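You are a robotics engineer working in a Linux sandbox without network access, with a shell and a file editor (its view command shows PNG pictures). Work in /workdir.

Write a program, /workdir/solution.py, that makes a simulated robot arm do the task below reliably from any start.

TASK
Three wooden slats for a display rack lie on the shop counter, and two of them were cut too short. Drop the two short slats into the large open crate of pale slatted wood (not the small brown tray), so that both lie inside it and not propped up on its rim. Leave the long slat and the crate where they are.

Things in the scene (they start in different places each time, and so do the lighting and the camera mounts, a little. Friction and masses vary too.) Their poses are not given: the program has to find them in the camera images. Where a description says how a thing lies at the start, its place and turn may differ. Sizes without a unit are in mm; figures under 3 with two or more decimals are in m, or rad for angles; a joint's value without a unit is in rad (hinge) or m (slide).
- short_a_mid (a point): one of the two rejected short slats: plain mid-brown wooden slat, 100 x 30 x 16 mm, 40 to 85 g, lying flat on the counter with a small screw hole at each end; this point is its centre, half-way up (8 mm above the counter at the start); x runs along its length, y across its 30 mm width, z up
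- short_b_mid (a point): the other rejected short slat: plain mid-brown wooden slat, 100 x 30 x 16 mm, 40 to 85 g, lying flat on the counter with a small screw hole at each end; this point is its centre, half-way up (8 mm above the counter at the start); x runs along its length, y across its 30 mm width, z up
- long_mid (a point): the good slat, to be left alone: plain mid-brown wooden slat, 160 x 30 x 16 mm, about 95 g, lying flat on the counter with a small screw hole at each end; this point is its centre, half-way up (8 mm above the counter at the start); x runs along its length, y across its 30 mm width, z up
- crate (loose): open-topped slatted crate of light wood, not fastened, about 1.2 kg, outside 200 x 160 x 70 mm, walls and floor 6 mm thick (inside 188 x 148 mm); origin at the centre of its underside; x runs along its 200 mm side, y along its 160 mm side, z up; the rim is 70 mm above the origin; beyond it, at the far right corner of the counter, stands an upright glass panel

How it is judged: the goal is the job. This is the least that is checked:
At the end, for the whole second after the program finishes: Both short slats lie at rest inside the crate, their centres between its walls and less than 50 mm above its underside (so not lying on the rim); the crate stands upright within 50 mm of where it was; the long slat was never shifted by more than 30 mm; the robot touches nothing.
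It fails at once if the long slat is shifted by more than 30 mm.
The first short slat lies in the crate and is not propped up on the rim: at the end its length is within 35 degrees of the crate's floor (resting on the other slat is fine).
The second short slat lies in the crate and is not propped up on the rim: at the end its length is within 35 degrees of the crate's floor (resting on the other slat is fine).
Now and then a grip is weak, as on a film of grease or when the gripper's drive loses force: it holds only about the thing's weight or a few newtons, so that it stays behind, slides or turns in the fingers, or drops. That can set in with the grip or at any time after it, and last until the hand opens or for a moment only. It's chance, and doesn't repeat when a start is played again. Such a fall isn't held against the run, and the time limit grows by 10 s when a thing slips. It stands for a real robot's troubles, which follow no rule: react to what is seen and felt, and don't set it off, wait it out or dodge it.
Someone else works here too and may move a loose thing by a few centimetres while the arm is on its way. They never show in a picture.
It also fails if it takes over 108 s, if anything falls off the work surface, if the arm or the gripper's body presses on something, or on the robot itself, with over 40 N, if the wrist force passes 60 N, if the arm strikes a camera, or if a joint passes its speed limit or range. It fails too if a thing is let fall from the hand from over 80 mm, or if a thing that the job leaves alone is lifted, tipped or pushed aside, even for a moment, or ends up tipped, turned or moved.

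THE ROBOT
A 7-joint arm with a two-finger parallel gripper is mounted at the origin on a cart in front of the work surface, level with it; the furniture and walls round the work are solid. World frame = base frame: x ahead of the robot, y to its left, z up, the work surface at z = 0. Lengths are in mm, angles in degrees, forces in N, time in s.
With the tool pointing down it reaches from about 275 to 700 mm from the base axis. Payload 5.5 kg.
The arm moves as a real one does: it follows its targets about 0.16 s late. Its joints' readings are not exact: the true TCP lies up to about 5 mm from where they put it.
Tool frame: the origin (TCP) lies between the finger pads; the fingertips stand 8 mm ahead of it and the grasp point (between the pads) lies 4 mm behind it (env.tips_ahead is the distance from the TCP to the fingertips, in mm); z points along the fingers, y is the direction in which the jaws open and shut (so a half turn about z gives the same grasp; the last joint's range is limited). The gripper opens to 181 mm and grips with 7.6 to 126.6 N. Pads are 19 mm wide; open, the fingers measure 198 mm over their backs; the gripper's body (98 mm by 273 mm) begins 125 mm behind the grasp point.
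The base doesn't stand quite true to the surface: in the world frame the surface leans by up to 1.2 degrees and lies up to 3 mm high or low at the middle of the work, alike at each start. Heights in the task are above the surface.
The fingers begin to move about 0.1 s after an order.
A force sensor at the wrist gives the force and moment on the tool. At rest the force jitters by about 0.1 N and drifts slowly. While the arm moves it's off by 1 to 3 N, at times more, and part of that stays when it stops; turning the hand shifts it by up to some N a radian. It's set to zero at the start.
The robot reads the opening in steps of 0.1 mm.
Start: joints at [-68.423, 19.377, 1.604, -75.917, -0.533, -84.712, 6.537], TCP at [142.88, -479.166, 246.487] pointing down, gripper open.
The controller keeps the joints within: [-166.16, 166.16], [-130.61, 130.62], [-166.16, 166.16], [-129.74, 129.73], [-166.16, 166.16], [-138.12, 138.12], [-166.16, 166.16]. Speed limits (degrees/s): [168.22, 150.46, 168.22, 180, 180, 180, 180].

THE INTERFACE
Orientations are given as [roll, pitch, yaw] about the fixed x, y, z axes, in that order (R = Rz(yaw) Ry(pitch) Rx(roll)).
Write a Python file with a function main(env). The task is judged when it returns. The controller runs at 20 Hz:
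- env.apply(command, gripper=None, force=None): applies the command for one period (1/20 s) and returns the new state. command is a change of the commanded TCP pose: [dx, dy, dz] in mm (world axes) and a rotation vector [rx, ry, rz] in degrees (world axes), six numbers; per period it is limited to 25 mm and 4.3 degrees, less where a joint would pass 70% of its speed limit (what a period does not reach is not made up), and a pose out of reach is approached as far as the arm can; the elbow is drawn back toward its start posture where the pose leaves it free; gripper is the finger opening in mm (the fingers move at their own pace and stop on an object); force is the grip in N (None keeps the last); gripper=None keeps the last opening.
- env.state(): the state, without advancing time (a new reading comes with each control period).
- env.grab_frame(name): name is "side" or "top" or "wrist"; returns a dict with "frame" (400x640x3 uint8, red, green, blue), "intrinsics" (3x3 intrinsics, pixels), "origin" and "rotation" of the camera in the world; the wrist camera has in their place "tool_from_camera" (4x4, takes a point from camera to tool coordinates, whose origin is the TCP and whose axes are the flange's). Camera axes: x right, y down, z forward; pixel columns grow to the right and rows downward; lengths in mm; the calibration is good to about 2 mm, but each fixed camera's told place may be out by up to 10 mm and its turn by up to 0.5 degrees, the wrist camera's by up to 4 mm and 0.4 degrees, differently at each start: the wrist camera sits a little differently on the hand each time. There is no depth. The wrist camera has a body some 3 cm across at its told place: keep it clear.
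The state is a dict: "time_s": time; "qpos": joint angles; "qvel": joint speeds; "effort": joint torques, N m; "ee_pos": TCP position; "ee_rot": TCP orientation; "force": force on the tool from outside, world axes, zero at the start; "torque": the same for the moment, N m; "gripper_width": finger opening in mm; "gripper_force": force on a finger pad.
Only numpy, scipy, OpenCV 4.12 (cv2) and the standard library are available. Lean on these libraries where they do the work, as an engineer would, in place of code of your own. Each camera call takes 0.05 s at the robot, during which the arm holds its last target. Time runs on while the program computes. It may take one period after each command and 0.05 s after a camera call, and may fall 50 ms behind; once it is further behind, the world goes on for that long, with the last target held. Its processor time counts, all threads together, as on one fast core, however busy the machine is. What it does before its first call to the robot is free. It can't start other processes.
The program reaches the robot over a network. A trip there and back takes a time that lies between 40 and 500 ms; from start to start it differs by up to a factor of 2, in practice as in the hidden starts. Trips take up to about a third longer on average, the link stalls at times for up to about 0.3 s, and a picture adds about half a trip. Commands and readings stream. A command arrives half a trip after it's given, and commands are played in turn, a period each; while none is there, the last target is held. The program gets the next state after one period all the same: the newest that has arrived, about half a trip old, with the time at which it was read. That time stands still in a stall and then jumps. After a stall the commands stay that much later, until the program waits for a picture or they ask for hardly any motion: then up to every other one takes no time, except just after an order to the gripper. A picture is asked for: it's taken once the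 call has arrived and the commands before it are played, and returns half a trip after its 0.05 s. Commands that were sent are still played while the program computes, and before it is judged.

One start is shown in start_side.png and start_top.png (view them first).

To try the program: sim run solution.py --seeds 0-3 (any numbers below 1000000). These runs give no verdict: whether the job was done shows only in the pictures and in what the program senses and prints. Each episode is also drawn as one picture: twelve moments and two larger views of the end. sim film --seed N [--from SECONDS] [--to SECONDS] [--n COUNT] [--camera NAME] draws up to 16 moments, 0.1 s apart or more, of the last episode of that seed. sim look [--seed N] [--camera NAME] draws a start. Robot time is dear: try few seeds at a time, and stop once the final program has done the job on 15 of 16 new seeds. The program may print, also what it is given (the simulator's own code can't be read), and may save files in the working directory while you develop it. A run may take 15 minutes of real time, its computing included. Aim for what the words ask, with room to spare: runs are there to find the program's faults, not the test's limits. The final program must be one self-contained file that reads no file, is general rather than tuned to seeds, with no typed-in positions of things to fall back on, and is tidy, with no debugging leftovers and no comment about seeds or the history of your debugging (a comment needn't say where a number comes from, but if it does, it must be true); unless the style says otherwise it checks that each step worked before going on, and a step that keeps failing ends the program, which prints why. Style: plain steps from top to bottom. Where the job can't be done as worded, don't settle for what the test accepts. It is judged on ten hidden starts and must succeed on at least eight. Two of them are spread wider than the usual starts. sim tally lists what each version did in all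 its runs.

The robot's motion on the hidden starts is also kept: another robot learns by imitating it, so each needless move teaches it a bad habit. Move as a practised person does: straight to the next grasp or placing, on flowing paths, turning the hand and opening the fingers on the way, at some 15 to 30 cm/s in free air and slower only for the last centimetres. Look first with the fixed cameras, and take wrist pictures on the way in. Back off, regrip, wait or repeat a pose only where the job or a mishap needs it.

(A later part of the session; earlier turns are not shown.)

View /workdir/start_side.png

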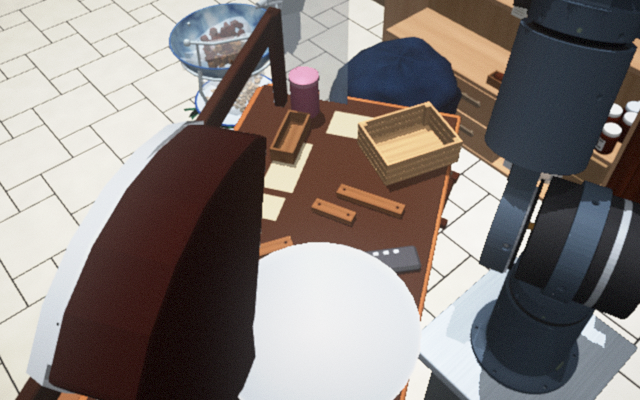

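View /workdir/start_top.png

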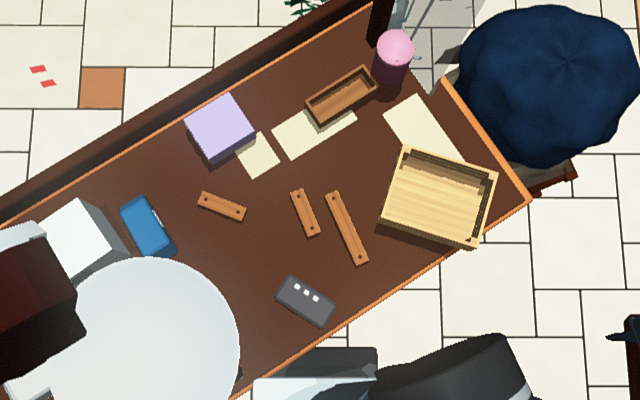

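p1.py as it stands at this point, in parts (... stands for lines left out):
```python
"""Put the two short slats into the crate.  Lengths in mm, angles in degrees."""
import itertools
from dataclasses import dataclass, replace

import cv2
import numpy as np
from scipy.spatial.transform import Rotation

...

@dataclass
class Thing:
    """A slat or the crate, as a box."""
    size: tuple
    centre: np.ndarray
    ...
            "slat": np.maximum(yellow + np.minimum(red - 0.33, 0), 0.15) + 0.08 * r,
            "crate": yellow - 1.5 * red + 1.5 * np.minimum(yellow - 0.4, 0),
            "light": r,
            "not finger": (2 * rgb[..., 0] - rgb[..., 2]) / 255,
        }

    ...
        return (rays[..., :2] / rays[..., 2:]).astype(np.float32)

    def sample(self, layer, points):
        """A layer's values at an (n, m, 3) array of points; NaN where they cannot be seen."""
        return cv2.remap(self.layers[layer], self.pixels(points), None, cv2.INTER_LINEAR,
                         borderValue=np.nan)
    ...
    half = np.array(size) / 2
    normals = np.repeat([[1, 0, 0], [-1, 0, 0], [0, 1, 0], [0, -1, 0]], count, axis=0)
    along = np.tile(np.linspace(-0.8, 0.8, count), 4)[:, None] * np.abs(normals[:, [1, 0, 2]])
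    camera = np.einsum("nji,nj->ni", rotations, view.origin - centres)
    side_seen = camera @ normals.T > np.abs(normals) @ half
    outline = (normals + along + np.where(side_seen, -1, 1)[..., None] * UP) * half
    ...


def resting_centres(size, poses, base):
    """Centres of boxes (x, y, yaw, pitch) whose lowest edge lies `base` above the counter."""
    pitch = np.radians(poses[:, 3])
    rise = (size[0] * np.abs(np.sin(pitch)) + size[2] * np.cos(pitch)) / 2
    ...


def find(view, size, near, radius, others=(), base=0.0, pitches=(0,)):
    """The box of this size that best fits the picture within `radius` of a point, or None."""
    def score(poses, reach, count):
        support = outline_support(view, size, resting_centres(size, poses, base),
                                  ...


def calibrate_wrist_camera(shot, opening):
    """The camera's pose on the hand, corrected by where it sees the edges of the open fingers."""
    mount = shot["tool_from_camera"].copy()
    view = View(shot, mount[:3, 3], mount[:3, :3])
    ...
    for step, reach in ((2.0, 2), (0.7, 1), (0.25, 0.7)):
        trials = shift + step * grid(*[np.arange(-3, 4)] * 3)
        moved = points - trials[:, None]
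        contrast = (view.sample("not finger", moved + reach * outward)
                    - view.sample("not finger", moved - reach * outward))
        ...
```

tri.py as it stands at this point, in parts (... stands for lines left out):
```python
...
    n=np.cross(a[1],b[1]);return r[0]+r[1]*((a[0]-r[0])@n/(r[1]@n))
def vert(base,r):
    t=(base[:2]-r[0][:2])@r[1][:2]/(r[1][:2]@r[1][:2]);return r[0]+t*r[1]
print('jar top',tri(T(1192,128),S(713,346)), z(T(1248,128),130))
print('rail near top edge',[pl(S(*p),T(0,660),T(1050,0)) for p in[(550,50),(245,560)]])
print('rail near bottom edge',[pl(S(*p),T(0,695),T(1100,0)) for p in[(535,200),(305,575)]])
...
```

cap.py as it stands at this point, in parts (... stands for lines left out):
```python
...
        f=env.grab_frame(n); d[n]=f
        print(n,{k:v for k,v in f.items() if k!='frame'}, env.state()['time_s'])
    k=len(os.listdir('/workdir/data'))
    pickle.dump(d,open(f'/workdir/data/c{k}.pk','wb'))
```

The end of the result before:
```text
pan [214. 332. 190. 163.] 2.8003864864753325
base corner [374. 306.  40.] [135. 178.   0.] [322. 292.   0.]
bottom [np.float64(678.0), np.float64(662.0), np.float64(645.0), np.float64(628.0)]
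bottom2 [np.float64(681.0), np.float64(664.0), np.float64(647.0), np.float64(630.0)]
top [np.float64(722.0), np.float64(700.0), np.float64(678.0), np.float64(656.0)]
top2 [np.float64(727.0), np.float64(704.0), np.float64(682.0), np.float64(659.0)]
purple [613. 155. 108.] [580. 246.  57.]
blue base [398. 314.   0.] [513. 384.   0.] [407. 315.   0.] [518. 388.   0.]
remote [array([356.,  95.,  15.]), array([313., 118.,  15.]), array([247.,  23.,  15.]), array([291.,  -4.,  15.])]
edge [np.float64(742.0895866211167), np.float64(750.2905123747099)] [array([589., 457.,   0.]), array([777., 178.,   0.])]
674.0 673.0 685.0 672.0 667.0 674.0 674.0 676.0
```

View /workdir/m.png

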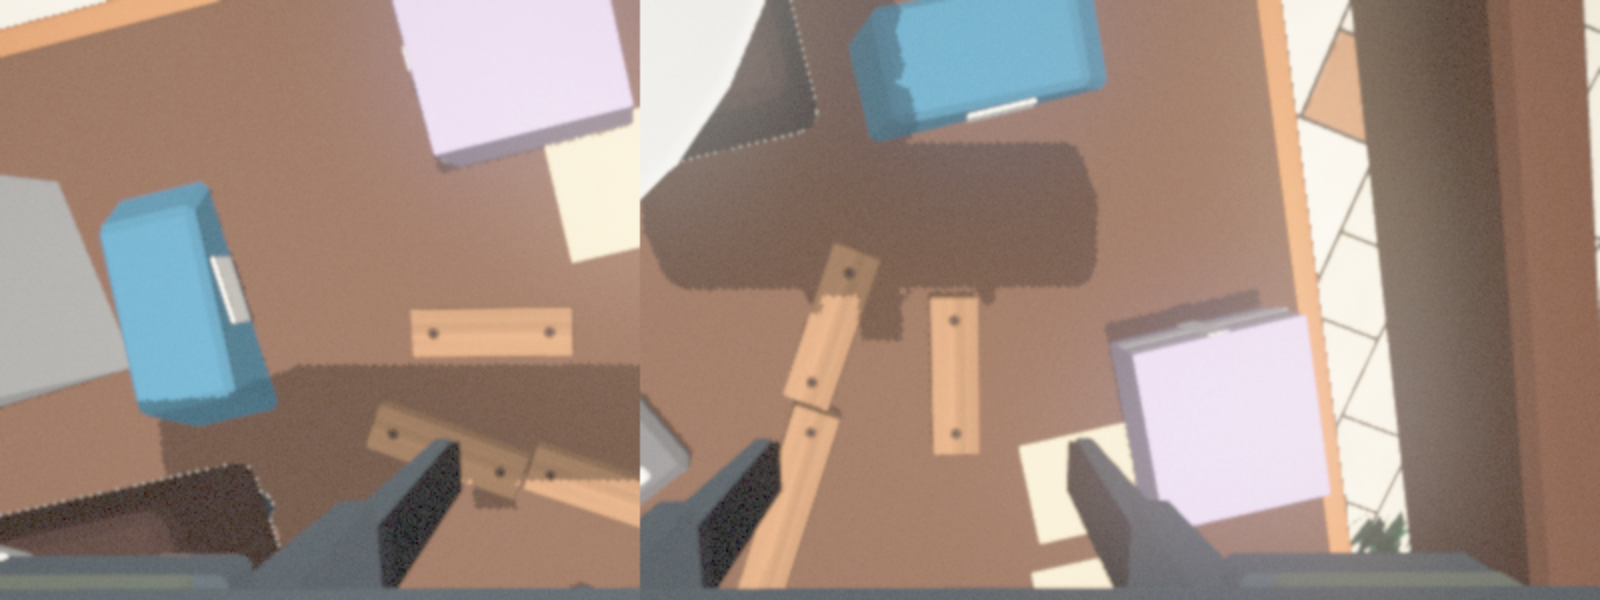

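```bash
cd /workdir; cat > solution.py <<'E'
"""Put the two short slats into the crate.  Lengths in mm, angles in degrees.

The top camera finds the slats and the crate.  The wrist camera measures each again from just
above, before the hand goes down.  A hand pose is [x, y, z, yaw, lean], where lean is a tilt about
the axis on which the jaws open.
"""
from dataclasses import dataclass
from itertools import product

import cv2
import numpy as np
from scipy.optimize import linear_sum_assignment
from scipy.spatial.transform import Rotation

cv2.setNumThreads(1)

SHORT, SHORT_ON_EDGE, LONG, CRATE = (100, 30, 16), (100, 16, 30), (160, 30, 16), (200, 160, 70)
WALL = 6                    # thickness of the crate's walls and floor
REACH = 700
RATE = 20                   # control periods per second
RAMP = 7                    # periods over which a movement speeds up or slows down
TRAVEL, LIFT, APPROACH, GENTLE = 280, 220, 160, 70      # mm/s
LOOK_HEIGHT, CARRY_HEIGHT = 95, 115                     # of the TCP above the counter
TIP_GAP = 5.5               # fingertips above what the slat lies on
RELEASE_GAP = 10            # slat above the crate's floor when it is let go
GRIP_FORCE = 20
MAX_MISHAPS = 5
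UP = np.array([0.0, 0.0, 1.0])

# Keep-out blocks round the shop's fixed furnishings:
# x, y, yaw, length, width, corner radius, height, margin to keep.
TRAY = (729, -20, -56, 150, 64, 0, 36, 10)
FURNISHINGS = [
    TRAY,
    (214, 332, 0, 326, 326, 163, 192, 20),      # pan of the scale
    (203, 317, 33, 280, 200, 0, 60, 12),        # foot of the scale
    (262, 520, 33, 140, 330, 0, 480, 20),       # column of the scale
    (644, 418, 33, 200, 1400, 0, 295, 18),      # rail along the back, and all below it
    (902, -105, 35, 400, 8, 0, 900, 25),        # glass panel
    (798, -124, 0, 84, 84, 42, 120, 15),        # jar
    (652, 230, 33, 100, 108, 0, 56, 10),        # lilac box
    (442, 375, 33, 134, 62, 0, 115, 12),        # blue box
    (408, 488, 35, 120, 110, 0, 140, 12),       # white box
    (302, 58, 60, 120, 58, 0, 25, 10),          # grey keypad
    (0, 0, 0, 380, 380, 190, 900, 25),          # the robot's own column
]


class Mishap(Exception):
    """A step went wrong; `pose` is a hand pose from which to look at the result."""

    def __init__(self, reason, pose):
        super().__init__(reason)
        self.pose = pose


class Failure(Exception):
    """The job cannot be carried on."""


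# ---------------------------------------------------------------- geometry

def counter_height(xy):
    """The counter's slightly leaning plane in the robot's frame, as measured by touch."""
    return -2.0 - (xy[..., :2] - (500, 0)) @ (0.0122, 0.0164)


def turn(yaw, pitch=0.0, roll=0.0):
    angles = np.stack(np.broadcast_arrays(roll, pitch, yaw), axis=-1)
    return Rotation.from_euler("xyz", angles, degrees=True).as_matrix()


def hand_rotation(pose):
    return turn(pose[..., 3], pose[..., 4], 180)


def grid(*axes):
    return np.stack(np.meshgrid(*axes, indexing="ij"), axis=-1).reshape(-1, len(axes))


def box_points(low, high, spacing=np.inf):
    """Points along the edges of a box."""
    points = grid(*[np.linspace(a, b, int(abs(b - a) / spacing) + 2) for a, b in zip(low, high)])
    return points[((points == low) | (points == high)).sum(axis=1) >= 2]


@dataclass(eq=False)
class Thing:
    """A slat or the crate, as a box."""
    size: tuple
    centre: np.ndarray
    yaw: float
    pitch: float = 0.0
    quality: float = 0.0        # how well the picture bore out its outline, 0 to 1

    def covers(self, points, margin):
        offsets = np.abs((points[..., :2] - self.centre[:2]) @ turn(self.yaw)[:2, :2])
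        return np.all(offsets < np.array(self.size[:2]) / 2 + margin, axis=-1)

    def edges(self):
        half = np.array(self.size) / 2
        return self.centre + box_points(-half, half, 20) @ turn(self.yaw, self.pitch).T

    def blocks(self):
        """Keep-out blocks: the whole of a slat, the walls and corner posts of the crate."""
        top = self.edges()[:, 2].max()
        length, width, _ = self.size
        if self.size != CRATE:
            return [(*self.centre[:2], self.yaw, length, width, 0, top, 7)]
        x, y = (length - WALL) / 2, (width - WALL) / 2
        parts = [(side * x, 0, WALL, width) for side in (-1, 1)]
        parts += [(0, side * y, length, WALL) for side in (-1, 1)]
        parts += [(a * (x - 7), b * (y - 7), 20, 20) for a, b in product((-1, 1), repeat=2)]
        return [(*(self.centre + turn(self.yaw) @ (u, v, 0))[:2], self.yaw, du, dv, 0, top, 10)
                for u, v, du, dv in parts]


# ---------------------------------------------------------------- seeing

class View:
    """A calibrated picture, reduced mainly to colour ratios, which shadows hardly change."""

    def __init__(self, shot, origin, rotation):
        self.origin = origin
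        self.projection = (shot["intrinsics"] @ rotation.T).T
        self.focal = shot["intrinsics"][0, 0]
        rgb = cv2.GaussianBlur(shot["frame"].astype(np.float32), (0, 0), 0.8)
        r, g, b = cv2.split(np.log(rgb + 2))
        yellow, red = g - b, r - g
        self.layers = {
            "slat": np.maximum(yellow + np.minimum(red - 0.33, 0), 0.15) + 0.08 * r,
            "crate": yellow - 1.5 * red + 1.5 * np.minimum(yellow - 0.4, 0),
            "not finger": (2 * rgb[..., 0] - rgb[..., 2]) / 255,
        }

    def pixels(self, points):
        rays = (points - self.origin) @ self.projection
        return (rays[..., :2] / rays[..., 2:]).astype(np.float32)

    def sample(self, layer, points):
        """A layer's values at an (n, m, 3) array of points; NaN where they cannot be seen."""
        pixels = self.pixels(points)
        return np.vstack([cv2.remap(self.layers[layer], pixels[i:i + 30000], None, cv2.INTER_LINEAR,
                                    borderValue=np.nan) for i in range(0, len(pixels), 30000)])

    def hide(self, corners):
        hull = cv2.convexHull(self.pixels(corners).astype(np.int32))
        for layer in self.layers.values():
            cv2.fillConvexPoly(layer, hull, np.nan)


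def calibrate_wrist_camera(shot, opening):
    """The camera's pose on the hand, corrected by where it sees the edges of the open fingers."""
    mount = shot["tool_from_camera"].copy()
    view = View(shot, mount[:3, 3], mount[:3, :3])
    pad = opening / 2
    edges = [((-7, pad, 8), (7, pad, 8), (0, 0, 2.5)),          # from, to, outward
             ((-9.5, pad, 3), (-9.5, pad, -35), (-1.2, 0, 0)),
             ((9.5, pad + 7, -3), (9.5, pad + 7, -40), (1.2, 0, 0))]
    points = np.vstack([np.linspace(a, b, 10) for a, b, _ in edges])
    points = np.vstack([points, points * (1, -1, 1)])
    outward = np.tile(np.repeat([out for _, _, out in edges], 10, axis=0), (2, 1))
    shift = np.zeros(3)
    for step, reach in ((2.0, 2), (0.7, 1), (0.25, 0.7)):
        trials = shift + step * grid(*[np.arange(-3, 4)] * 3)
        moved = points - trials[:, None]
        contrast = (view.sample("not finger", moved + reach * outward)
                    - view.sample("not finger", moved - reach * outward))
        shift = trials[np.argmax(np.tanh(contrast / 0.5).sum(axis=1))]
    if np.linalg.norm(shift) < 8:
        mount[:3, 3] += shift
    return mount


def resting_centres(size, poses, base):
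    """Centres of boxes (x, y, yaw, pitch) whose lowest edge lies `base` above the counter."""
    pitch = np.radians(poses[:, 3])
    rise = (size[0] * np.abs(np.sin(pitch)) + size[2] * np.cos(pitch)) / 2
    return np.column_stack([poses[:, :2], counter_height(poses) + base + rise])


def outline_score(view, size, poses, base, reach, count=10):
    """For many poses of a box: how clearly the colour changes across its outline, up to 1."""
    centres, rotations = resting_centres(size, poses, base), turn(poses[:, 2], poses[:, 3])
    half = np.array(size) / 2
    normals = np.repeat([[1, 0, 0], [-1, 0, 0], [0, 1, 0], [0, -1, 0]], count, axis=0)
    along = np.tile(np.linspace(-0.8, 0.8, count), 4)[:, None] * np.abs(normals[:, [1, 0, 2]])
    # The outline follows a side's lower edge where that side faces the camera, else its upper.
    camera = np.einsum("nji,nj->ni", rotations, view.origin - centres)
    faces_camera = camera @ normals.T > np.abs(normals) @ half
    outline = (normals + along + np.where(faces_camera, -1, 1)[..., None] * UP) * half
    to_world = rotations.transpose(0, 2, 1)
    outline, outward = outline @ to_world + centres[:, None], reach * normals @ to_world
    layer = "crate" if size == CRATE else "slat"
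    step = view.sample(layer, outline - outward) - view.sample(layer, outline + outward)
    support = np.tanh(step / 0.12).reshape(len(poses), 4, count)
    seen, total = np.isfinite(support).sum(axis=2), np.nansum(support, axis=2)
    overall = total.sum(axis=1) / np.maximum(seen.sum(axis=1), 2.8 * count)
    weaker_flank = ((total + 0.5) / (seen + 1))[:, 2:].min(axis=1)
    return 0.7 * overall + 0.3 * weaker_flank


def likely_places(view, size, near, radius, spacing, others):
    """Where a box's centre could be: within reach, on no other thing, and of the right colour."""
    offsets = np.arange(-radius, radius + 1, spacing)
    places = grid(offsets, offsets)
    places = places[np.linalg.norm(places, axis=1) <= radius] + near[:2]
    places = places[np.linalg.norm(places, axis=1) < REACH + 40]
    for other in others:
        places = places[~other.covers(places, 6)]
    if len(places) <= 500:
        return places
    ring = turn(np.arange(0, 360, 30))[:, :, 0]
    points = np.column_stack([places, counter_height(places) + size[2]])[:, None]
    if size == CRATE:
        merit = np.sort(view.sample("crate", points + 65 * ring), axis=1)[:, 1]
    else:
        core = view.sample("slat", points + 6 * ring).min(axis=1)
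        surround = np.sort(view.sample("slat", points + 28 * ring), axis=1)[:, 7]
        merit = 1.2 * core - np.where(np.isnan(surround), core - 0.1, surround)
    return places[np.argsort(-merit)[:500]]


def find(view, size, near, radius, others=(), base=0, pitches=(0,), least=0.55):
    """The box of this size that best fits the picture within `radius` of a point, or None."""
    spacing = 10 if size == CRATE else 6
    places = likely_places(view, size, near, radius, spacing, others)
    turns = grid(np.arange(-180, 0, 1000 / size[0]), pitches)
    poses = np.hstack([np.repeat(places, len(turns), axis=0), np.tile(turns, (len(places), 1))])
    if not len(poses):
        return None
    poses = poses[np.argsort(-outline_score(view, size, poses, base, spacing, 4))[:200]]

    # Refine the best few distinct poses on ever finer grids.
    pixel = np.linalg.norm(view.origin - near) / view.focal
    steps = grid(*[np.arange(-2, 3)] * 3, [-3, 0, 3] if any(pitches) else [0])
    steps = steps * (1, 1, 115 / size[0], 1)
    fits = []
    while len(poses) and len(fits) < 4:
        pose = poses[0]
        for step in (2.5, 1.5, 0.8, 0.4):
            trials = pose + step * steps
            pose = trials[np.argmax(outline_score(view, size, trials, base, max(2 * step, pixel)))]
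        quality = outline_score(view, size, pose[None], base, 4)[0]
        fits.append(Thing(size, resting_centres(size, pose[None], base)[0], *pose[2:], quality))
        poses = poses[np.linalg.norm(poses[:, :2] - poses[0, :2], axis=1) > 12]
    best = max(fits, key=lambda fit: fit.quality)
    return best if best.quality > least else None


class Scene:
    """What is known of the crate and the three slats."""

    def __init__(self, view):
        """Find everything in a picture from the top camera."""
        middle, radius = np.array([500.0, 0.0, 0.0]), 450
        tray = Thing(TRAY[3:5], np.array(TRAY[:2]), TRAY[2])
        self.crate = find(view, CRATE, middle, radius, least=0.65)
        self.long = self.crate and find(view, LONG, middle, radius, [tray, self.crate], least=0.62)
        self.shorts = []
        while self.long and len(self.shorts) < 2:
            slat = self.find_short(view, middle, radius, [tray, self.long, *self.shorts], True)
            if not slat or slat.quality < 0.62:
                break
            self.shorts.append(slat)

    def complete(self):
        return len(self.shorts) == 2

    def find_short(self, view, near, radius, others, may_have_fallen):
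        """A short slat.  One that fell may lie on edge, lean on something or lie on the rim."""
        base = WALL if self.crate.covers(near, 0) and radius < 200 else 0
        flat = find(view, SHORT, near, radius, others, base)
        if not may_have_fallen or (flat and flat.quality > 0.8):
            return flat
        least = flat.quality + 0.05 if flat else 0.6
        fits = [find(view, SHORT_ON_EDGE, near, radius, others, base, least=least),
                find(view, SHORT, near, radius, others, base, (-55, -40, -20, 20, 40, 55), least),
                find(view, SHORT, near, radius, others, CRATE[2], least=least)]
        return max(filter(None, fits), key=lambda fit: fit.quality, default=flat)

    def update(self, view, slats, fallen=()):
        """Measure the crate, the long slat and these short slats again; return those seen."""
        self.crate = find(view, CRATE, self.crate.centre, 70, least=0.65) or self.crate
        self.long = find(view, LONG, self.long.centre, 24, least=0.62) or self.long
        fits = []
        for slat in sorted(slats, key=lambda slat: slat in fallen):
            odd = slat in fallen or slat.pitch or slat.size != SHORT
            odd = odd or slat.centre[2] - counter_height(slat.centre) > 30
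            radius = 110 if slat in fallen else 66
            fit = self.find_short(view, slat.centre, radius, [self.long, *fits], odd)
            fits += [fit] if fit else []
        if not fits:
            return []
        apart = [[np.linalg.norm(slat.centre - fit.centre) for fit in fits] for slat in slats]
        pairs = [(slats[i], fits[j]) for i, j in zip(*linear_sum_assignment(apart))]
        for slat, fit in pairs:
            vars(slat).update(vars(fit))
        return [slat for slat, _ in pairs]

    def lies_in_crate(self, slat):
        height = slat.centre[2] - counter_height(slat.centre)
        return self.crate.covers(slat.centre, -WALL) and height < 42 and abs(slat.pitch) < 28

    def blocks(self, without=None):
        things = [thing for thing in (self.crate, self.long, *self.shorts) if thing is not without]
        return np.array(FURNISHINGS + [block for thing in things for block in thing.blocks()])


# ---------------------------------------------------------------- planning

def finger_boxes(opening):
    """Lowest and highest corners of the fingers' thin and thick parts, in the tool frame."""
    for side in (-1, 1):
        pad = side * opening / 2
        yield (-9.5, pad, 8), (9.5, pad + side * 8.5, -50)
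        yield (-11, pad, -50), (11, pad + side * 20, -125)


HAND_BODY = np.vstack([
    box_points((-33, -137, -127), (33, 137, -252), 25),         # body
    box_points((-33, -137, -190), (33, 137, -190), 25),
    box_points((-66, -25, -122), (-33, 25, -185), 25),          # fitting on its back
    box_points((57, -15, -217), (93, 25, -253)),                # wrist camera
    np.vstack([turn(np.arange(0, 360, 20))[:, :, 0] * 100 - UP * z for z in (380, 500)]),  # wrist
])


def hand_points(opening):
    return np.vstack([HAND_BODY, *[box_points(*box, 15) for box in finger_boxes(opening)]])


def intrusion(poses, points, blocks):
    """Per pose and block, the share of its margin that the hand's points use up; 1 is contact."""
    world = points @ hand_rotation(poses).transpose(0, 2, 1) + poses[:, None, :3]
    world, blocks = world.astype(np.float32)[..., None], blocks.astype(np.float32)
    x, y, yaw, length, width, radius, top, margin = blocks.T
    dx, dy = world[:, :, 0] - x, world[:, :, 1] - y
    cos, sin = np.cos(np.radians(yaw)), np.sin(np.radians(yaw))
    u = np.abs(cos * dx + sin * dy) - length / 2 + radius
    v = np.abs(cos * dy - sin * dx) - width / 2 + radius
    beside = np.sqrt(np.maximum(u, 0) ** 2 + np.maximum(v, 0) ** 2) - radius
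    beside += np.minimum(np.maximum(u, v), 0)
    distance = np.maximum(beside, world[:, :, 2] - top).min(axis=1)
    return np.maximum(1 - distance / margin, 0)


def backed_off(pose, height):
    """The pose drawn back along the fingers until the TCP is `height` above the counter."""
    axis = hand_rotation(pose)[:, 2]
    rise = max(counter_height(pose) + height - pose[2], 0)
    return pose + np.append(axis * rise / axis[2], (0, 0))


def within_reach(pose):
    wrist = pose[:3] - 420 * hand_rotation(pose)[:, 2]
    last_joint = np.degrees(np.arctan2(wrist[1], wrist[0])) - pose[3]
    return 290 < np.hypot(*wrist[:2]) < REACH - 5 and abs(last_joint) < 145


@dataclass
class Grasp:
    pose: np.ndarray
    opening: float              # of the fingers on the way in
    width: float                # of the slat between them
    slat: Thing
    cost: float = 0.0

    def held_points(self):
        """The slat's edges in the tool frame."""
        return (self.slat.edges() - self.pose[:3]) @ hand_rotation(self.pose)


def cheapest(options, crowding):
    """The (cost, option) whose own cost plus that of coming near things is least, or None."""
    best = None
    for cost, option in sorted(options, key=lambda pair: pair[0]):
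        if best and cost >= best[0]:
            break
        used = crowding(option)
        if used < 0.8 and (not best or cost + 150 * used < best[0]):
            best = cost + 150 * used, option
    return best


def plan_grasp(scene, slat, now):
    """Grip across the middle if there is room; else lean the hand, or grip the slat by its ends."""
    options = []
    for quarter, lean, shift in product(range(-3, 6), (0, 10, -10, 20, -20, 28, -28, 35, -35),
                                        (0, 12, -12, 24, -24)):
        by_ends = quarter % 2
        yaw = slat.yaw + 90 * quarter
        lean_when_flat = lean - slat.pitch * np.cos(np.radians(90 * quarter))
        if (by_ends and (shift or abs(slat.pitch) > 12)) or abs(lean_when_flat) > 35:
            continue
        if not -175 < yaw < 175:
            continue
        tips = 8 * np.cos(np.radians(lean)) + 9.5 * abs(np.sin(np.radians(lean)))
        position = slat.centre + shift * turn(slat.yaw, slat.pitch)[:, 0]
        pose = np.array([*position + UP * (TIP_GAP + tips - 8), yaw, lean])
        width = slat.size[0 if by_ends else 1]
        cost = (0.25 * abs(yaw - now[3]) + max(abs(lean), abs(lean_when_flat))
                + 0.3 * abs(lean - now[4]) + 1.3 * abs(shift) + 25 * by_ends)
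        for room in (26, 18, 12):
            options.append((cost + 1.5 * (26 - room), Grasp(pose, width + room, width, slat)))
    blocks = scene.blocks(without=slat)

    def crowding(grasp):
        if not within_reach(grasp.pose):
            return np.inf
        line = np.linspace(grasp.pose, backed_off(grasp.pose, CARRY_HEIGHT), 5)
        used = intrusion(line, hand_points(grasp.opening), blocks).max()
        if used < 0.8 and not slat.pitch:
            used = max(used, 0.5 * intrusion(line[1:], grasp.held_points(), blocks).max())
        return used

    best = cheapest(options, crowding)
    if not best:
        return None
    best[1].cost = best[0]
    return best[1]


def plan_release(scene, grasp, now):
    """A hand pose that lays the slat flat in the crate, and the slat as it will then lie."""
    crate, slat = scene.crate, grasp.slat
    yaw_in_hand = grasp.pose[3] - slat.yaw
    lean = grasp.pose[4] - slat.pitch * np.cos(np.radians(yaw_in_hand))
    tcp_on_slat = (grasp.pose[:3] - slat.centre) @ turn(slat.yaw, slat.pitch)
    first = not any(scene.lies_in_crate(other) for other in scene.shorts if other is not slat)
    options = []
    for angle in np.arange(-360, 540, 22.5):
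        yaw = crate.yaw + angle
        if not -175 < yaw + yaw_in_hand < 175:
            continue
        along, across = turn(yaw)[:, 0], turn(yaw)[:, 1]
        for aside, ahead, raised in product((-38, -26, 0, 26, 38), (0, -20, 20), (0, 18)):
            centre = crate.centre + aside * across + ahead * along
            centre[2] = counter_height(centre) + WALL + slat.size[2] / 2
            position = centre + turn(yaw) @ tcp_on_slat + UP * (RELEASE_GAP + raised)
            pose = np.array([*position, yaw + yaw_in_hand, lean])
            cost = (0.25 * abs(pose[3] - now[3]) + 0.1 * np.linalg.norm(pose[:2] - now[:2])
                    + 15 * bool(angle % 90) + 0.4 * abs(ahead) + 4 * raised
                    + 40 * (first and not aside))       # leave room for the second slat
            options.append((cost, (pose, Thing(slat.size, centre, yaw))))
    blocks = scene.blocks(without=slat)
    points = np.vstack([hand_points(grasp.width + 12), grasp.held_points()])

    def crowding(option):
        pose, laid = option
        if not within_reach(pose) or not crate.covers(laid.edges(), -WALL - 10).all():
            return np.inf
        line = np.linspace(pose - np.append(UP * 4, (0, 0)), backed_off(pose, CARRY_HEIGHT), 4)
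        return intrusion(line, points, blocks).max()

    best = cheapest(options, crowding)
    if not best:
        raise Failure("there is no clear way to lay the slat in the crate")
    return best[1]


def blend(start, legs, lead=0, bow=0):
    """One pose per period along legs (pose, speed), each begun `lead` periods before the last
    slows down.  Travelling legs are bowed away from the robot by `bow`."""
    steps, begin, end, last = np.zeros((600, 5)), 0, 0, start
    for pose, speed in legs:
        change = pose - last
        seconds = max(np.linalg.norm(change[:3]) / speed, abs(change[3]) / 65, abs(change[4]) / 40)
        periods = max(round(seconds * RATE), 1)
        pace = np.convolve(np.ones(periods), np.hanning(RAMP + 2)[1:-1])
        done = np.append(0, np.cumsum(pace) / pace.sum())[:, None]
        outward = np.append((pose + last)[:2], (0, 0, 0))
        outward *= bow * (speed == TRAVEL) / np.linalg.norm(outward)
        leg = done * change + 4 * done * (1 - done) * outward
        steps[begin:begin + len(pace)] += np.diff(leg, axis=0)
        end = max(end, begin + len(pace))
        begin, last = begin + max(periods - lead, 0), pose
    return start + np.cumsum(steps[:end], axis=0)


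def plan_route(start, legs, points, blocks):
    """The most flowing blend of the legs that comes no nearer to anything than its ends do."""
    allowed = intrusion(np.array([start, legs[-1][0]]), points, blocks).max(axis=0) + 0.1
    tried = []
    for bow, lead in product((0, 45, -45, 90, -90), (4, 0, -RAMP)):
        path = blend(start, legs, lead, bow)
        excess = (intrusion(path[::2], points, blocks) - allowed).max()
        if excess <= 0:
            return path
        tried.append((excess, path))
    excess, path = min(tried, key=lambda pair: pair[0])
    if excess > 1:
        raise Failure("there is no clear path for the hand")
    return path


# ---------------------------------------------------------------- moving

class Arm:
    """The robot, with the pose last commanded."""

    def __init__(self, env):
        self.env = env
        self.state = env.state()
        self.home = self.measured_pose()
        self.pose, self.velocity = self.home, np.zeros(5)
        self.opening = self.state["gripper_width"]
        self.mount = calibrate_wrist_camera(env.grab_frame("wrist"), self.opening)

    def measured_pose(self):
        _, lean, yaw = self.state["ee_rot"]
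        return np.array([*self.state["ee_pos"], yaw, lean])

    def step(self, pose):
        spin = Rotation.from_matrix(hand_rotation(pose) @ hand_rotation(self.pose).T)
        self.pose, self.velocity = pose, pose - self.pose
        command = np.append(self.velocity[:3], spin.as_rotvec(degrees=True))
        self.state = self.env.apply(command, self.opening, GRIP_FORCE)

    def follow(self, path, trouble=lambda: False):
        """Run along a path.  On trouble, brake and return the pose at which it was felt."""
        for pose in path:
            self.step(pose)
            if trouble():
                felt_at, velocity = self.measured_pose(), self.velocity
                for share in (0.75, 0.45, 0.15):
                    self.step(self.pose + share * velocity)
                return felt_at
        return None

    def travel(self, target, blocks, opening, held=None, trouble=lambda: False):
        """Rise clear if the hand is low, and flow on to the target, setting the fingers."""
        legs = [(target, TRAVEL)]
        clear = backed_off(self.pose, CARRY_HEIGHT)
        if clear[2] - self.pose[2] > 25:
            legs.insert(0, (clear, LIFT))
        points = hand_points(self.state["gripper_width"] if held is not None else self.opening)
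        points = points if held is None else np.vstack([points, held])
        path = plan_route(self.pose, legs, points, blocks)
        high = np.argmax(path[:, 2] > min(clear[2], target[2]) - 12)
        felt_at = self.follow(path[:high], trouble)
        self.opening = opening
        return self.follow(path[high:], trouble) if felt_at is None else felt_at

    def descend(self, target, trouble=lambda: False):
        """Line up on the way down and go gently at the end; stop on meeting resistance."""
        before = self.state["force"]
        above = backed_off(target, target[2] - counter_height(target) + 28)
        level = backed_off(target, self.pose[2] - counter_height(target))
        legs = [(above, APPROACH), (target, GENTLE)]
        path = blend(self.pose, [(level, APPROACH)]) - self.pose
        lining_up, down = len(path), blend(level, legs) - level
        delay = max(lining_up - 13, 0)
        steps = np.zeros((delay + len(down), 5))
        steps[:lining_up] += np.diff(path, axis=0, prepend=0)
        steps[delay:] += np.diff(down, axis=0, prepend=0)
        return self.follow(self.pose + np.cumsum(steps, axis=0),
                           lambda: trouble() or np.linalg.norm(self.state["force"] - before) > 12)

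    def set_fingers(self, opening, done):
        """Order an opening and wait until `done`; return whether that came about."""
        self.opening = opening
        for _ in range(2 * RATE):
            self.step(self.pose)
            if done():
                return True
        return False

    def top_view(self):
        shot = self.env.grab_frame("top")
        return View(shot, shot["origin"], turn(*shot["rotation"][::-1]))

    def wrist_view(self, held=None):
        """A wrist picture with the hand, and what it holds, masked out."""
        for _ in range(3):          # the arm is still catching up with its target
            self.step(self.pose)
        shot = self.env.grab_frame("wrist")
        self.state = self.env.state()
        position, rotation = self.state["ee_pos"], turn(*self.state["ee_rot"][::-1])
        if np.linalg.norm(position - self.pose[:3]) > 6:        # it fell short of its commands
            self.pose = self.measured_pose()
        view = View(shot, position + rotation @ self.mount[:3, 3], rotation @ self.mount[:3, :3])
        parts = [box_points(*box) for box in finger_boxes(self.state["gripper_width"])]
        parts = [part + 2 * np.sign(part - part.mean(axis=0)) for part in parts]
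        parts.append(box_points((-33, -137, -127), (30, 137, -150)))
        for part in parts + ([] if held is None else [1.1 * held]):
            view.hide(position + part @ rotation.T)
        return view


# ---------------------------------------------------------------- the job

def survey(arm):
    for _ in range(3):
        scene = Scene(arm.top_view())
        if scene.complete():
            return scene
    raise Failure("the top camera does not show the crate and all three slats")


def pick_up(arm, scene, slats):
    """Go to the slat that is easiest to reach, look at it from above, and grip it."""
    grasps = [grasp for slat in slats if (grasp := plan_grasp(scene, slat, arm.pose))]
    if not grasps:
        raise Failure("there is no room to grip the slat")
    grasp = min(grasps, key=lambda g: g.cost + 0.05 * np.linalg.norm(g.pose[:3] - arm.pose[:3]))
    slat = grasp.slat
    for _ in range(3):
        look = backed_off(grasp.pose, max(LOOK_HEIGHT, grasp.pose[2] + 45))
        arm.travel(look, scene.blocks(), grasp.opening)
        if slat not in scene.update(arm.wrist_view(), scene.shorts):
            raise Mishap("the slat is not where it was", None)
        grasp = plan_grasp(scene, slat, arm.pose)
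        if not grasp:
            raise Mishap("there is no longer room to grip the slat", None)
        if np.abs(grasp.pose[3:] - arm.pose[3:]).max() < 45:
            break
    else:
        raise Mishap("the slat cannot be lined up", None)

    arm.opening = grasp.opening
    if arm.descend(grasp.pose) is not None:
        raise Mishap("the fingers met something", grasp.pose)
    arm.set_fingers(0, lambda: arm.state["gripper_width"] < grasp.width - 5 or (
        arm.state["gripper_width"] < grasp.width + 2 and arm.state["gripper_force"] > 0.5))
    if abs(arm.state["gripper_width"] - grasp.width) > 4:
        arm.set_fingers(grasp.opening, lambda: arm.state["gripper_width"] > grasp.opening - 4)
        raise Mishap("the fingers did not close on the slat", grasp.pose)
    return grasp


def lay_in_crate(arm, scene, grasp):
    """Carry the slat over the crate, look at the crate, lower the slat and let go."""
    slat, held = grasp.slat, grasp.held_points()

    def lost():
        return arm.state["gripper_width"] < grasp.width - 5

    def check_grip(pose):
        if lost():
            slat.centre = np.append(pose[:2], counter_height(pose) + 8)
            raise Mishap("the slat slipped out of the fingers", pose)

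    pose, laid = plan_release(scene, grasp, arm.pose)
    for _ in range(2):
        over = backed_off(pose, CARRY_HEIGHT)
        check_grip(arm.travel(over, scene.blocks(without=slat), 0, held, lost))
        crate = scene.crate
        scene.update(arm.wrist_view(held), [other for other in scene.shorts if other is not slat])
        check_grip(arm.pose)
        pose, laid = plan_release(scene, grasp, arm.pose)
        if scene.crate is not crate and abs(pose[3] - arm.pose[3]) < 45:
            break
    check_grip(arm.descend(pose, lost))
    if not arm.set_fingers(grasp.width + 12, lambda: arm.state["gripper_width"] > grasp.width + 5):
        raise Failure("the fingers do not open")
    vars(slat).update(vars(laid))


def look_again(arm, scene, pose):
    """Find both short slats from above a pose, or else by the top camera, the arm out of its way."""
    if pose is not None:
        arm.travel(backed_off(pose, CARRY_HEIGHT), scene.blocks(), max(arm.opening, 42))
        nearby = [slat for slat in scene.shorts if np.linalg.norm(slat.centre[:2] - pose[:2]) < 90
                  or scene.crate.covers(slat.centre, 0) and scene.crate.covers(pose, 0)]
        seen = scene.update(arm.wrist_view(), scene.shorts, fallen=nearby)
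        if all(slat in seen for slat in nearby):
            return scene
    arm.travel(arm.home, scene.blocks(), max(arm.opening, 42))
    return survey(arm)


def do_job(arm):
    scene = survey(arm)
    mishaps = 0
    for _ in range(2 + MAX_MISHAPS):
        outside = [slat for slat in scene.shorts if not scene.lies_in_crate(slat)]
        if not outside:
            return
        try:
            grasp = pick_up(arm, scene, outside)
            lay_in_crate(arm, scene, grasp)
            if len(outside) == 1:
                scene = look_again(arm, scene, arm.pose)
        except Mishap as mishap:
            print(f"{arm.state['time_s']:.1f} s: {mishap}; looking again")
            scene = look_again(arm, scene, mishap.pose)
    if not all(scene.lies_in_crate(slat) for slat in scene.shorts):
        raise Failure("a slat is still outside the crate after repeated tries")


def main(env):
    try:
        do_job(Arm(env))
        print("Done: both short slats were seen lying in the crate.")
    except Failure as failure:
        print(f"Stopped: {failure}.")
E
cat > tp.py <<'E'
from solution import *
import pickle,time,sys
np.set_printoptions(precision=0,suppress=True,linewidth=200)
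res=pickle.load(open('scenes.pk','rb'));rng=np.random.default_rng(0)
for fn,r in res.items():
    sc=Scene.__new__(Scene);T=[Thing(s,c.copy(),y) for s,c,y in r];sc.crate,sc.long,sc.shorts=T[0],T[1],T[2:]
    now=np.array([143,-479,246,-73.4,0]);todo=list(sc.shorts);line=fn[6:9]
    while todo:
        t0=time.process_time()
        gs=[g for s in todo if(g:=plan_grasp(sc,s,now))]
        if not gs: line+=' NOGRASP';break
        g=min(gs,key=lambda g:g.cost);t1=time.process_time()
        look=backed_off(g.pose,95)
        legs=([(backed_off(now,115),LIFT)] if now[2]<90 else [])+[(look,TRAVEL)]
        p=plan_route(now,legs,hand_points(g.opening),sc.blocks());i1=intrusion(p,hand_points(g.opening),sc.blocks()[:12]).max();t2=time.process_time()
        pose,laid=plan_release(sc,g,g.pose);t3=time.process_time()
        pts=np.vstack([hand_points(g.width),g.held_points()])
        p=plan_route(g.pose,[(backed_off(g.pose,115),LIFT),(backed_off(pose,115),TRAVEL)],pts,sc.blocks(g.slat));i2=intrusion(p,pts,sc.blocks(g.slat)).max()
        line+=f' | {g.pose} o{g.opening} sh{np.linalg.norm((g.pose[:3]-g.slat.centre)[:2]):.0f} c{g.cost:.0f} -> {((laid.centre-sc.crate.centre)@turn(sc.crate.yaw))[:2]} {pose[2:4]} i{i1:.1f} {i2:.1f} t{t1-t0:.2f} {t2-t1:.2f} {t3-t2:.2f}'
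        vars(g.slat).update(vars(laid));todo.remove(g.slat);now=pose
    print(line)
E
python3 - <<'E'
import sys;sys.path.insert(0,'/workdir')
from p1 import *
exec(open('/workdir/tri.py').read().split("print('jar")[0].replace("data/","/workdir/data/"))
print(tri(T(186,708),S(550,635)),tri(T(150,660),S(230,555)), [z(T(282,870),h) for h in (300,400,500)])
E
OMP_NUM_THREADS=1 python3 tp.py
```

```text
[341. 352. 531.] [384. 385. 536.] [array([308., 411., 300.]), array([306., 379., 400.]), array([303., 347., 500.])]
100 | [ 565.   17.   14. -116.    0.] o56 sh0 c11 -> [-38.   0.] [ 29. -25.] i0.0 0.0 t0.04 0.01 0.02 | [490. 216.  15. -22. -10.] o126 sh0 c39 -> [  0. -38.] [ 50. -25.] i0.0 0.0 t0.01 0.01 0.07
101 | [ 639.   87.   15. -125.   10.] o56 sh0 c26 -> [10. 24.] [  32. -139.] i0.0 0.0 t0.04 0.01 0.02 | [433. 216.  18. -86.  35.] o56 sh0 c56 -> [-20. -26.] [  34. -116.] i0.0 0.0 t0.03 0.01 0.05
102 | [ 588.  103.   14. -122.    0.] o56 sh0 c12 -> [-28. -16.] [  28. -126.] i0.0 0.0 t0.01 0.01 0.02 | [ 435.  120.   15. -111.   10.] o56 sh0 c27 -> [10. 24.] [  30. -126.] i0.0 0.1 t0.01 0.01 0.02
103 | [ 432.  -20.   14. -122.    0.] o56 sh0 c12 -> [-38.  -0.] [ 29. -33.] i0.0 0.0 t0.02 0.01 0.02 | [427. 131.  14. -22.   0.] o126 sh0 c28 -> [  0. -38.] [ 48. -33.] i0.0 0.0 t0.01 0.01 0.07
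104 | [456. -21.  14. -55.   0.] o126 sh0 c30 -> [  0. -38.] [ 31. -29.] i0.0 0.0 t0.15 0.01 0.02 | [524. 277.  18. -98.  35.] o56 sh24 c204 -> [-20.  26.] [  34. -119.] i0.0 0.7 t0.14 0.01 0.05
105 | [ 425.   35.   14. -106.    0.] o56 sh0 c8 -> [-38.  -0.] [ 30. -24.] i0.0 0.0 t0.01 0.01 0.02 | [ 541.   21.   14. -109.    0.] o56 sh0 c21 -> [26. -0.] [ 31. -24.] i0.0 0.0 t0.01 0.01 0.03
106 | [446. 122.  14. -40.   0.] o126 sh0 c33 -> [  0. -38.] [ 31. -16.] i0.0 0.0 t0.01 0.01 0.02 | [410. 175.  14. -37.   0.] o126 sh0 c30 -> [0. 0.] [ 31. -16.] i0.0 0.0 t0.01 0.01 0.02
107 | [472.  47.  14. -80.   0.] o56 sh0 c2 -> [-38.   0.] [ 30. -29.] i0.0 0.0 t0.19 0.01 0.02 | [371. 212.  16. -15.  20.] o126 sh0 c155 -> [-10. -24.] [ 51. -51.] i0.0 0.7 t0.18 0.01 0.08
108 | [ 534.   55.   14. -100.    0.] o56 sh0 c7 -> [-38.   0.] [ 29. -18.] i0.0 0.0 t0.02 0.01 0.02 | [479. 168.  14. -24.   0.] o126 sh0 c27 -> [ -0. -38.] [ 48. -18.] i0.0 0.0 t0.01 0.01 0.07
109 | [ 450.  -42.   14. -108.    0.] o56 sh0 c9 -> [26. -0.] [ 30. -44.] i0.0 0.0 t0.02 0.01 0.02 | [477. 206.  15. -42. -10.] o126 sh0 c38 -> [  0. -38.] [ 48. -44.] i0.0 0.0 t0.01 0.01 0.07
110 | [ 422.   29.   14. -105.    0.] o56 sh0 c8 -> [-38.   0.] [ 28. -23.] i0.0 0.0 t0.03 0.01 0.02 | [488. 226.  14. -10.   0.] o126 sh0 c33 -> [ -0. -38.] [ 47. -23.] i0.0 0.0 t0.01 0.01 0.07
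111 | [465. 144.  14. -80.   0.] o56 sh0 c2 -> [-38.   0.] [28.  1.] i0.0 0.0 t0.02 0.01 0.02 | [535. 167.  14.  -2.   0.] o126 sh0 c26 -> [  0. -38.] [47.  1.] i0.0 0.0 t0.01 0.01 0.07
112 | [ 515.  191.   15. -128.   10.] o56 sh0 c27 -> [10. 24.] [  32. -128.] i0.0 0.0 t0.01 0.01 0.02 | [ 427.   56.   15. -140.   10.] o56 sh0 c13 -> [-28. -16.] [  31. -128.] i0.0 0.0 t0.01 0.01 0.03
113 | [543. 123.  14.  42.   0.] o56 sh0 c29 -> [-38.   0.] [ 30. -14.] i0.0 0.0 t0.03 0.01 0.02 | [500. 237.  14.   8.   0.] o126 sh0 c30 -> [38. -0.] [32. 76.] i0.0 0.0 t0.01 0.01 0.07
114 | [ 498.   41.   14. -112.    0.] o56 sh0 c10 -> [-38.  -0.] [ 29. -47.] i0.0 0.0 t0.01 0.01 0.02 | [400. 151.  15. -81.  10.] o56 sh0 c22 -> [26.  0.] [ 32. -47.] i0.0 0.0 t0.01 0.01 0.02
115 | [535. 182.  17. -89.  28.] o56 sh0 c40 -> [0. 0.] [  34. -109.] i0.0 0.0 t0.04 0.01 0.03 | [403. 214.  16. -35.  20.] o126 sh0 c66 -> [-10. -24.] [ 51. -41.] i0.0 0.0 t0.02 0.01 0.07
116 | [459. 172.  14. -70.   0.] o56 sh0 c1 -> [-38.  -0.] [ 30. -10.] i0.0 0.0 t0.01 0.01 0.02 | [569.  53.  14.  59.   0.] o56 sh0 c17 -> [26. -0.] [ 31. -10.] i0.0 0.0 t0.01 0.01 0.03
117 | [ 592.   23.   14. -117.    0.] o56 sh0 c11 -> [-38.   0.] [ 29. -17.] i0.0 0.0 t0.01 0.01 0.02 | [530. 128.  14.  55.   0.] o56 sh0 c18 -> [26. -0.] [ 30. -17.] i0.0 0.0 t0.01 0.01 0.03
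118 | [478. 204.  15. -75.  10.] o56 sh0 c13 -> [26. -0.] [ 32. -23.] i0.0 0.0 t0.01 0.01 0.02 | [548.  78.  14.  39.   0.] o56 sh0 c18 -> [-38.  -0.] [ 30. -23.] i0.0 0.0 t0.01 0.01 0.02
119 | [ 524.  112.   14. -126.    0.] o56 sh0 c13 -> [-38.   0.] [ 29. -26.] i0.0 0.0 t0.01 0.01 0.02 | [429. 161.  14. -36.   0.] o126 sh0 c28 -> [ -0. -38.] [ 48. -26.] i0.0 0.0 t0.01 0.01 0.07
120 | [488.   5.  14. -95.   0.] o56 sh0 c5 -> [-38.   0.] [ 30. -44.] i0.0 0.0 t0.01 0.01 0.02 | [ 505.  143.   14. -111.    0.] o56 sh0 c17 -> [26. -0.] [ 31. -44.] i0.0 0.0 t0.01 0.01 0.03
121 | [ 528.   52.   14. -104.    0.] o56 sh0 c8 -> [-38.   0.] [28. -3.] i0.0 0.0 t0.01 0.01 0.02 | [478. 122.  14.  55.   0.] o56 sh0 c15 -> [26.  0.] [29. -3.] i0.0 0.0 t0.01 0.01 0.02
122 | [ 466.   98.   15. -136.   10.] o56 sh0 c29 -> [10. 24.] [  32. -142.] i0.0 0.0 t0.08 0.01 0.02 | [438. 256.  14. 156.   0.] o126 sh0 c102 -> [ -0. -38.] [ 30. -30.] i0.0 0.0 t0.09 0.02 0.03
123 | [ 452.   47.   14. -139.    0.] o56 sh0 c16 -> [-33.  -4.] [  30. -146.] i0.0 0.0 t0.01 0.01 0.02 | [ 559.   24.   14. -142.    0.] o56 sh0 c1 -> [33.  4.] [  31. -146.] i0.0 0.0 t0.01 0.00 0.03
124 | [459.  30.  14. -94.   0.] o56 sh0 c5 -> [-38.   0.] [28. -9.] i0.0 0.0 t0.01 0.01 0.02 | [533.  72.  14.  77.   0.] o56 sh0 c22 -> [26. -0.] [30. -9.] i0.0 0.0 t0.01 0.01 0.03
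125 | [ 449.  103.   15. -134.   10.] o56 sh0 c28 -> [10. 24.] [  31. -122.] i0.0 0.0 t0.06 0.02 0.02 | [570. 159.  15.  12. -10.] o126 sh0 c75 -> [ 0. 38.] [ 48. -10.] i0.0 0.0 t0.06 0.01 0.07
126 | [425. 193.  16. -83.  20.] o56 sh0 c28 -> [ 10. -24.] [  34. -101.] i0.0 0.0 t0.04 0.02 0.02 | [534. 160.  14.  32.   0.] o126 sh0 c64 -> [-0. 38.] [ 31. -34.] i0.0 0.0 t0.04 0.01 0.02
127 | [433.  53.  14. -97.   0.] o56 sh0 c6 -> [-38.  -0.] [ 29. -15.] i0.0 0.0 t0.01 0.01 0.02 | [538. 116.  15. -80.  10.] o56 sh0 c29 -> [38.  0.] [ 32. -15.] i0.0 0.0 t0.01 0.00 0.03
128 | [424.  19.  14. -79.   0.] o56 sh0 c1 -> [-38.  -0.] [29.  1.] i0.0 0.0 t0.06 0.01 0.02 | [372. 228.  17. -29.  28.] o126 sh0 c73 -> [-38.  -0.] [ 50. -89.] i0.0 0.5 t0.06 0.01 0.05
129 | [584.  34.  14. -96.   0.] o56 sh0 c6 -> [-38.   0.] [ 29. -22.] i0.0 0.0 t0.01 0.01 0.02 | [430. 122.  14.  -8.   0.] o126 sh0 c29 -> [ -0. -38.] [ 48. -22.] i0.0 0.0 t0.01 0.00 0.07
130 | [ 446.  115.   14. -103.    0.] o56 sh0 c7 -> [-38.   0.] [ 29. -33.] i0.0 0.0 t0.01 0.02 0.02 | [524.  -1.  14.  48.   0.] o56 sh0 c20 -> [26. -0.] [ 31. -33.] i0.0 0.0 t0.01 0.01 0.03
131 | [414. 127.  15. -92.  10.] o56 sh0 c18 -> [-38.  -0.] [ 31. -10.] i0.0 0.0 t0.13 0.02 0.02 NOGRASP
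132 | [423.  -9.  14. -85.   0.] o56 sh0 c3 -> [-38.  -0.] [ 29. -26.] i0.0 0.0 t0.01 0.01 0.02 | [ 494.  148.   14. -102.    0.] o56 sh0 c19 -> [26. -0.] [ 30. -26.] i0.0 0.0 t0.01 0.01 0.02
133 | [429. -47.  14. -98.   0.] o56 sh0 c6 -> [-38.  -0.] [29.  1.] i0.0 0.0 t0.01 0.01 0.02 | [516.  52.  14.  81.   0.] o56 sh0 c20 -> [26. -0.] [30.  1.] i0.0 0.0 t0.01 0.01 0.02
134 | [ 457.  -23.   14. -108.    0.] o56 sh0 c9 -> [-38.   0.] [ 29. -35.] i0.0 0.0 t0.03 0.01 0.02 | [538. 183.  14.  10.   0.] o126 sh0 c36 -> [38. -0.] [30. 55.] i0.0 0.0 t0.01 0.00 0.07
135 | [597. 136.  15.  21. -10.] o126 sh0 c62 -> [ -0. -26.] [ 32. -20.] i0.0 0.0 t0.09 0.01 0.02 | [390. 213.  16. -26.  20.] o126 sh0 c56 -> [-10. -24.] [ 51. -42.] i0.0 0.0 t0.03 0.01 0.07
136 | [ 499.  162.   14. -108.    0.] o56 sh0 c9 -> [-38.  -0.] [29. -9.] i0.0 0.0 t0.01 0.01 0.02 | [546.  88.  14.  58.   0.] o56 sh0 c17 -> [26. -0.] [30. -9.] i0.0 0.0 t0.01 0.00 0.03
137 | [ 451.   60.   14. -110.    0.] o56 sh0 c9 -> [-38.  -0.] [ 30. -18.] i0.0 0.0 t0.01 0.01 0.02 | [572. 109.  14.  33.   0.] o56 sh0 c13 -> [26. -0.] [ 31. -18.] i0.0 0.0 t0.01 0.00 0.02
138 | [569. 108.  15. -96.  10.] o56 sh0 c19 -> [ 10. -24.] [ 32. -96.] i0.0 0.0 t0.02 0.01 0.02 | [482. 210.  14. -15.   0.] o126 sh0 c48 -> [-0. 38.] [ 30. -28.] i0.0 0.0 t0.03 0.01 0.02
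139 | [ 589.   -4.   14. -139.    0.] o56 sh0 c16 -> [-28. -16.] [  30. -135.] i0.0 0.0 t0.01 0.01 0.02 | [533. 114.  14.  32.   0.] o56 sh0 c42 -> [28. 16.] [31. 45.] i0.0 0.0 t0.01 0.01 0.04
140 | [ 464.   84.   14. -131.    0.] o56 sh0 c14 -> [-38.  -0.] [ 30. -51.] i0.0 0.0 t0.10 0.01 0.02 | [519. 297.  15.  40. -10.] o56 sh24 c167 -> [26. -0.] [ 33. -51.] i0.2 0.7 t0.10 0.01 0.03
141 | [ 499.  191.   14. -114.    0.] o56 sh0 c23 -> [-38.  -0.] [ 29. -39.] i0.1 0.1 t0.01 0.01 0.02 | [499.  76.  14.  40.   0.] o56 sh0 c20 -> [26. -0.] [ 31. -39.] i0.0 0.0 t0.00 0.01 0.03
142 | [504.  80.  14. -62.   0.] o56 sh0 c3 -> [-38.  -0.] [29. -5.] i0.0 0.0 t0.04 0.01 0.02 | [488. 217.  15. -27. -10.] o126 sh0 c53 -> [  0. -38.] [49. -5.] i0.0 0.1 t0.03 0.01 0.07
143 | [ 540.   12.   14. -110.    0.] o56 sh0 c9 -> [-38.  -0.] [ 30. -32.] i0.0 0.0 t0.14 0.01 0.02 | [420. 178.  16. -36.  20.] o118 sh0 c171 -> [0. 0.] [ 51. -77.] i0.0 0.9 t0.14 0.01 0.07
144 | [564.  76.  14.  40.   0.] o56 sh0 c28 -> [-38.  -0.] [ 30. -13.] i0.0 0.0 t0.03 0.01 0.02 | [460. 200.  14.  -0.   0.] o126 sh0 c28 -> [38.  0.] [31. 77.] i0.0 0.0 t0.01 0.01 0.07
145 | [ 503.  189.   14. -107.    0.] o56 sh0 c14 -> [-38.   0.] [ 30. -19.] i0.0 0.0 t0.01 0.01 0.02 | [428. 139.  14.  -7.   0.] o126 sh0 c28 -> [38. -0.] [31. 71.] i0.0 0.0 t0.01 0.01 0.07
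146 | [ 554.   76.   14. -117.    0.] o56 sh0 c11 -> [-38.  -0.] [ 29. -14.] i0.0 0.0 t0.02 0.01 0.02 | [485. 186.  14. -14.   0.] o126 sh0 c25 -> [ -0. -38.] [ 48. -14.] i0.0 0.0 t0.01 0.00 0.07
147 | [ 432.  -41.   14. -108.    0.] o56 sh0 c9 -> [-38.  -0.] [ 30. -36.] i0.0 0.0 t0.04 0.01 0.02 | [419. 199.  15.  -9.  10.] o126 sh0 c45 -> [38.  0.] [33. 54.] i0.0 0.0 t0.02 0.01 0.07
148 | [487. 117.  14.  23.   0.] o56 sh0 c24 -> [-38.   0.] [ 30. -10.] i0.0 0.0 t0.02 0.01 0.02 | [470. 224.  14.   2.   0.] o126 sh0 c28 -> [38. -0.] [31. 80.] i0.0 0.0 t0.01 0.01 0.07
149 | [ 423.  -18.   14. -102.    0.] o56 sh0 c7 -> [-28. -16.] [  30. -109.] i0.0 0.0 t0.01 0.01 0.02 | [ 506.   35.   14. -113.    0.] o56 sh0 c1 -> [28. 16.] [  30. -109.] i0.0 0.0 t0.01 0.00 0.04
150 | [496.  28.  14.  37.   0.] o56 sh0 c28 -> [-38.   0.] [29. -9.] i0.0 0.0 t0.01 0.01 0.02 | [545. 157.  14.  40.   0.] o56 sh0 c12 -> [26. -0.] [30. -9.] i0.0 0.0 t0.01 0.01 0.02
151 | [554.  72.  14. -89.   0.] o56 sh0 c4 -> [-38.   0.] [ 28. -19.] i0.0 0.0 t0.14 0.01 0.02 | [420. 249.  15. -17.  10.] o126 sh0 c92 -> [  0. -38.] [ 49. -19.] i0.0 0.3 t0.13 0.01 0.07
152 | [489. -36.  14. -44.   0.] o126 sh0 c32 -> [  0. -38.] [30. -5.] i0.0 0.1 t0.10 0.01 0.02 | [513. 265.  18.  81. -35.] o56 sh12 c98 -> [  0. -26.] [51. 85.] i0.0 0.1 t0.13 0.01 0.06
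153 | [484.  26.  14. -81.   0.] o56 sh0 c2 -> [-38.   0.] [ 28. -33.] i0.0 0.0 t0.01 0.01 0.02 | [537. 140.  15. -90.  10.] o56 sh0 c27 -> [33. -4.] [ 31. -78.] i0.0 0.2 t0.01 0.00 0.06
154 | [530. 160.  14.  45.   0.] o56 sh0 c30 -> [-38.  -0.] [ 30. -16.] i0.0 0.0 t0.03 0.01 0.02 | [599.  98.  15.  -5. -10.] o126 sh0 c41 -> [  0. -26.] [ 51. -16.] i0.0 0.0 t0.01 0.00 0.07
155 | [ 534.   38.   14. -108.    0.] o56 sh0 c9 -> [-38.   0.] [ 30. -10.] i0.0 0.0 t0.02 0.01 0.02 | [424. 140.  14. -10.   0.] o126 sh0 c25 -> [38. -0.] [31. 80.] i0.0 0.0 t0.01 0.00 0.07
156 | [ 493.  153.   14. -119.    0.] o56 sh0 c11 -> [-38.   0.] [ 28. -37.] i0.0 0.0 t0.17 0.01 0.02 | [391. 203.  18. -90.  35.] o56 sh24 c119 -> [  0. -26.] [  51. -127.] i0.0 0.6 t0.19 0.01 0.05
157 | [525.  52.  14. -93.   0.] o56 sh0 c5 -> [-38.  -0.] [29. -6.] i0.0 0.0 t0.01 0.01 0.02 | [492. 191.  14.  32.   0.] o56 sh0 c12 -> [26.  0.] [30. -6.] i0.0 0.0 t0.01 0.00 0.02
158 | [413. 114.  14. -56.   0.] o56 sh0 c4 -> [-38.  -0.] [ 30. -31.] i0.0 0.0 t0.01 0.01 0.02 | [ 587.   50.   14. -100.    0.] o56 sh0 c17 -> [26. -0.] [ 31. -31.] i0.0 0.0 t0.01 0.01 0.03
159 | [494.  16.  14. -96.   0.] o56 sh0 c6 -> [-38.  -0.] [ 30. -16.] i0.0 0.0 t0.01 0.01 0.02 | [523. 142.  14.  38.   0.] o56 sh0 c14 -> [26. -0.] [ 31. -16.] i0.0 0.0 t0.01 0.01 0.02
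```

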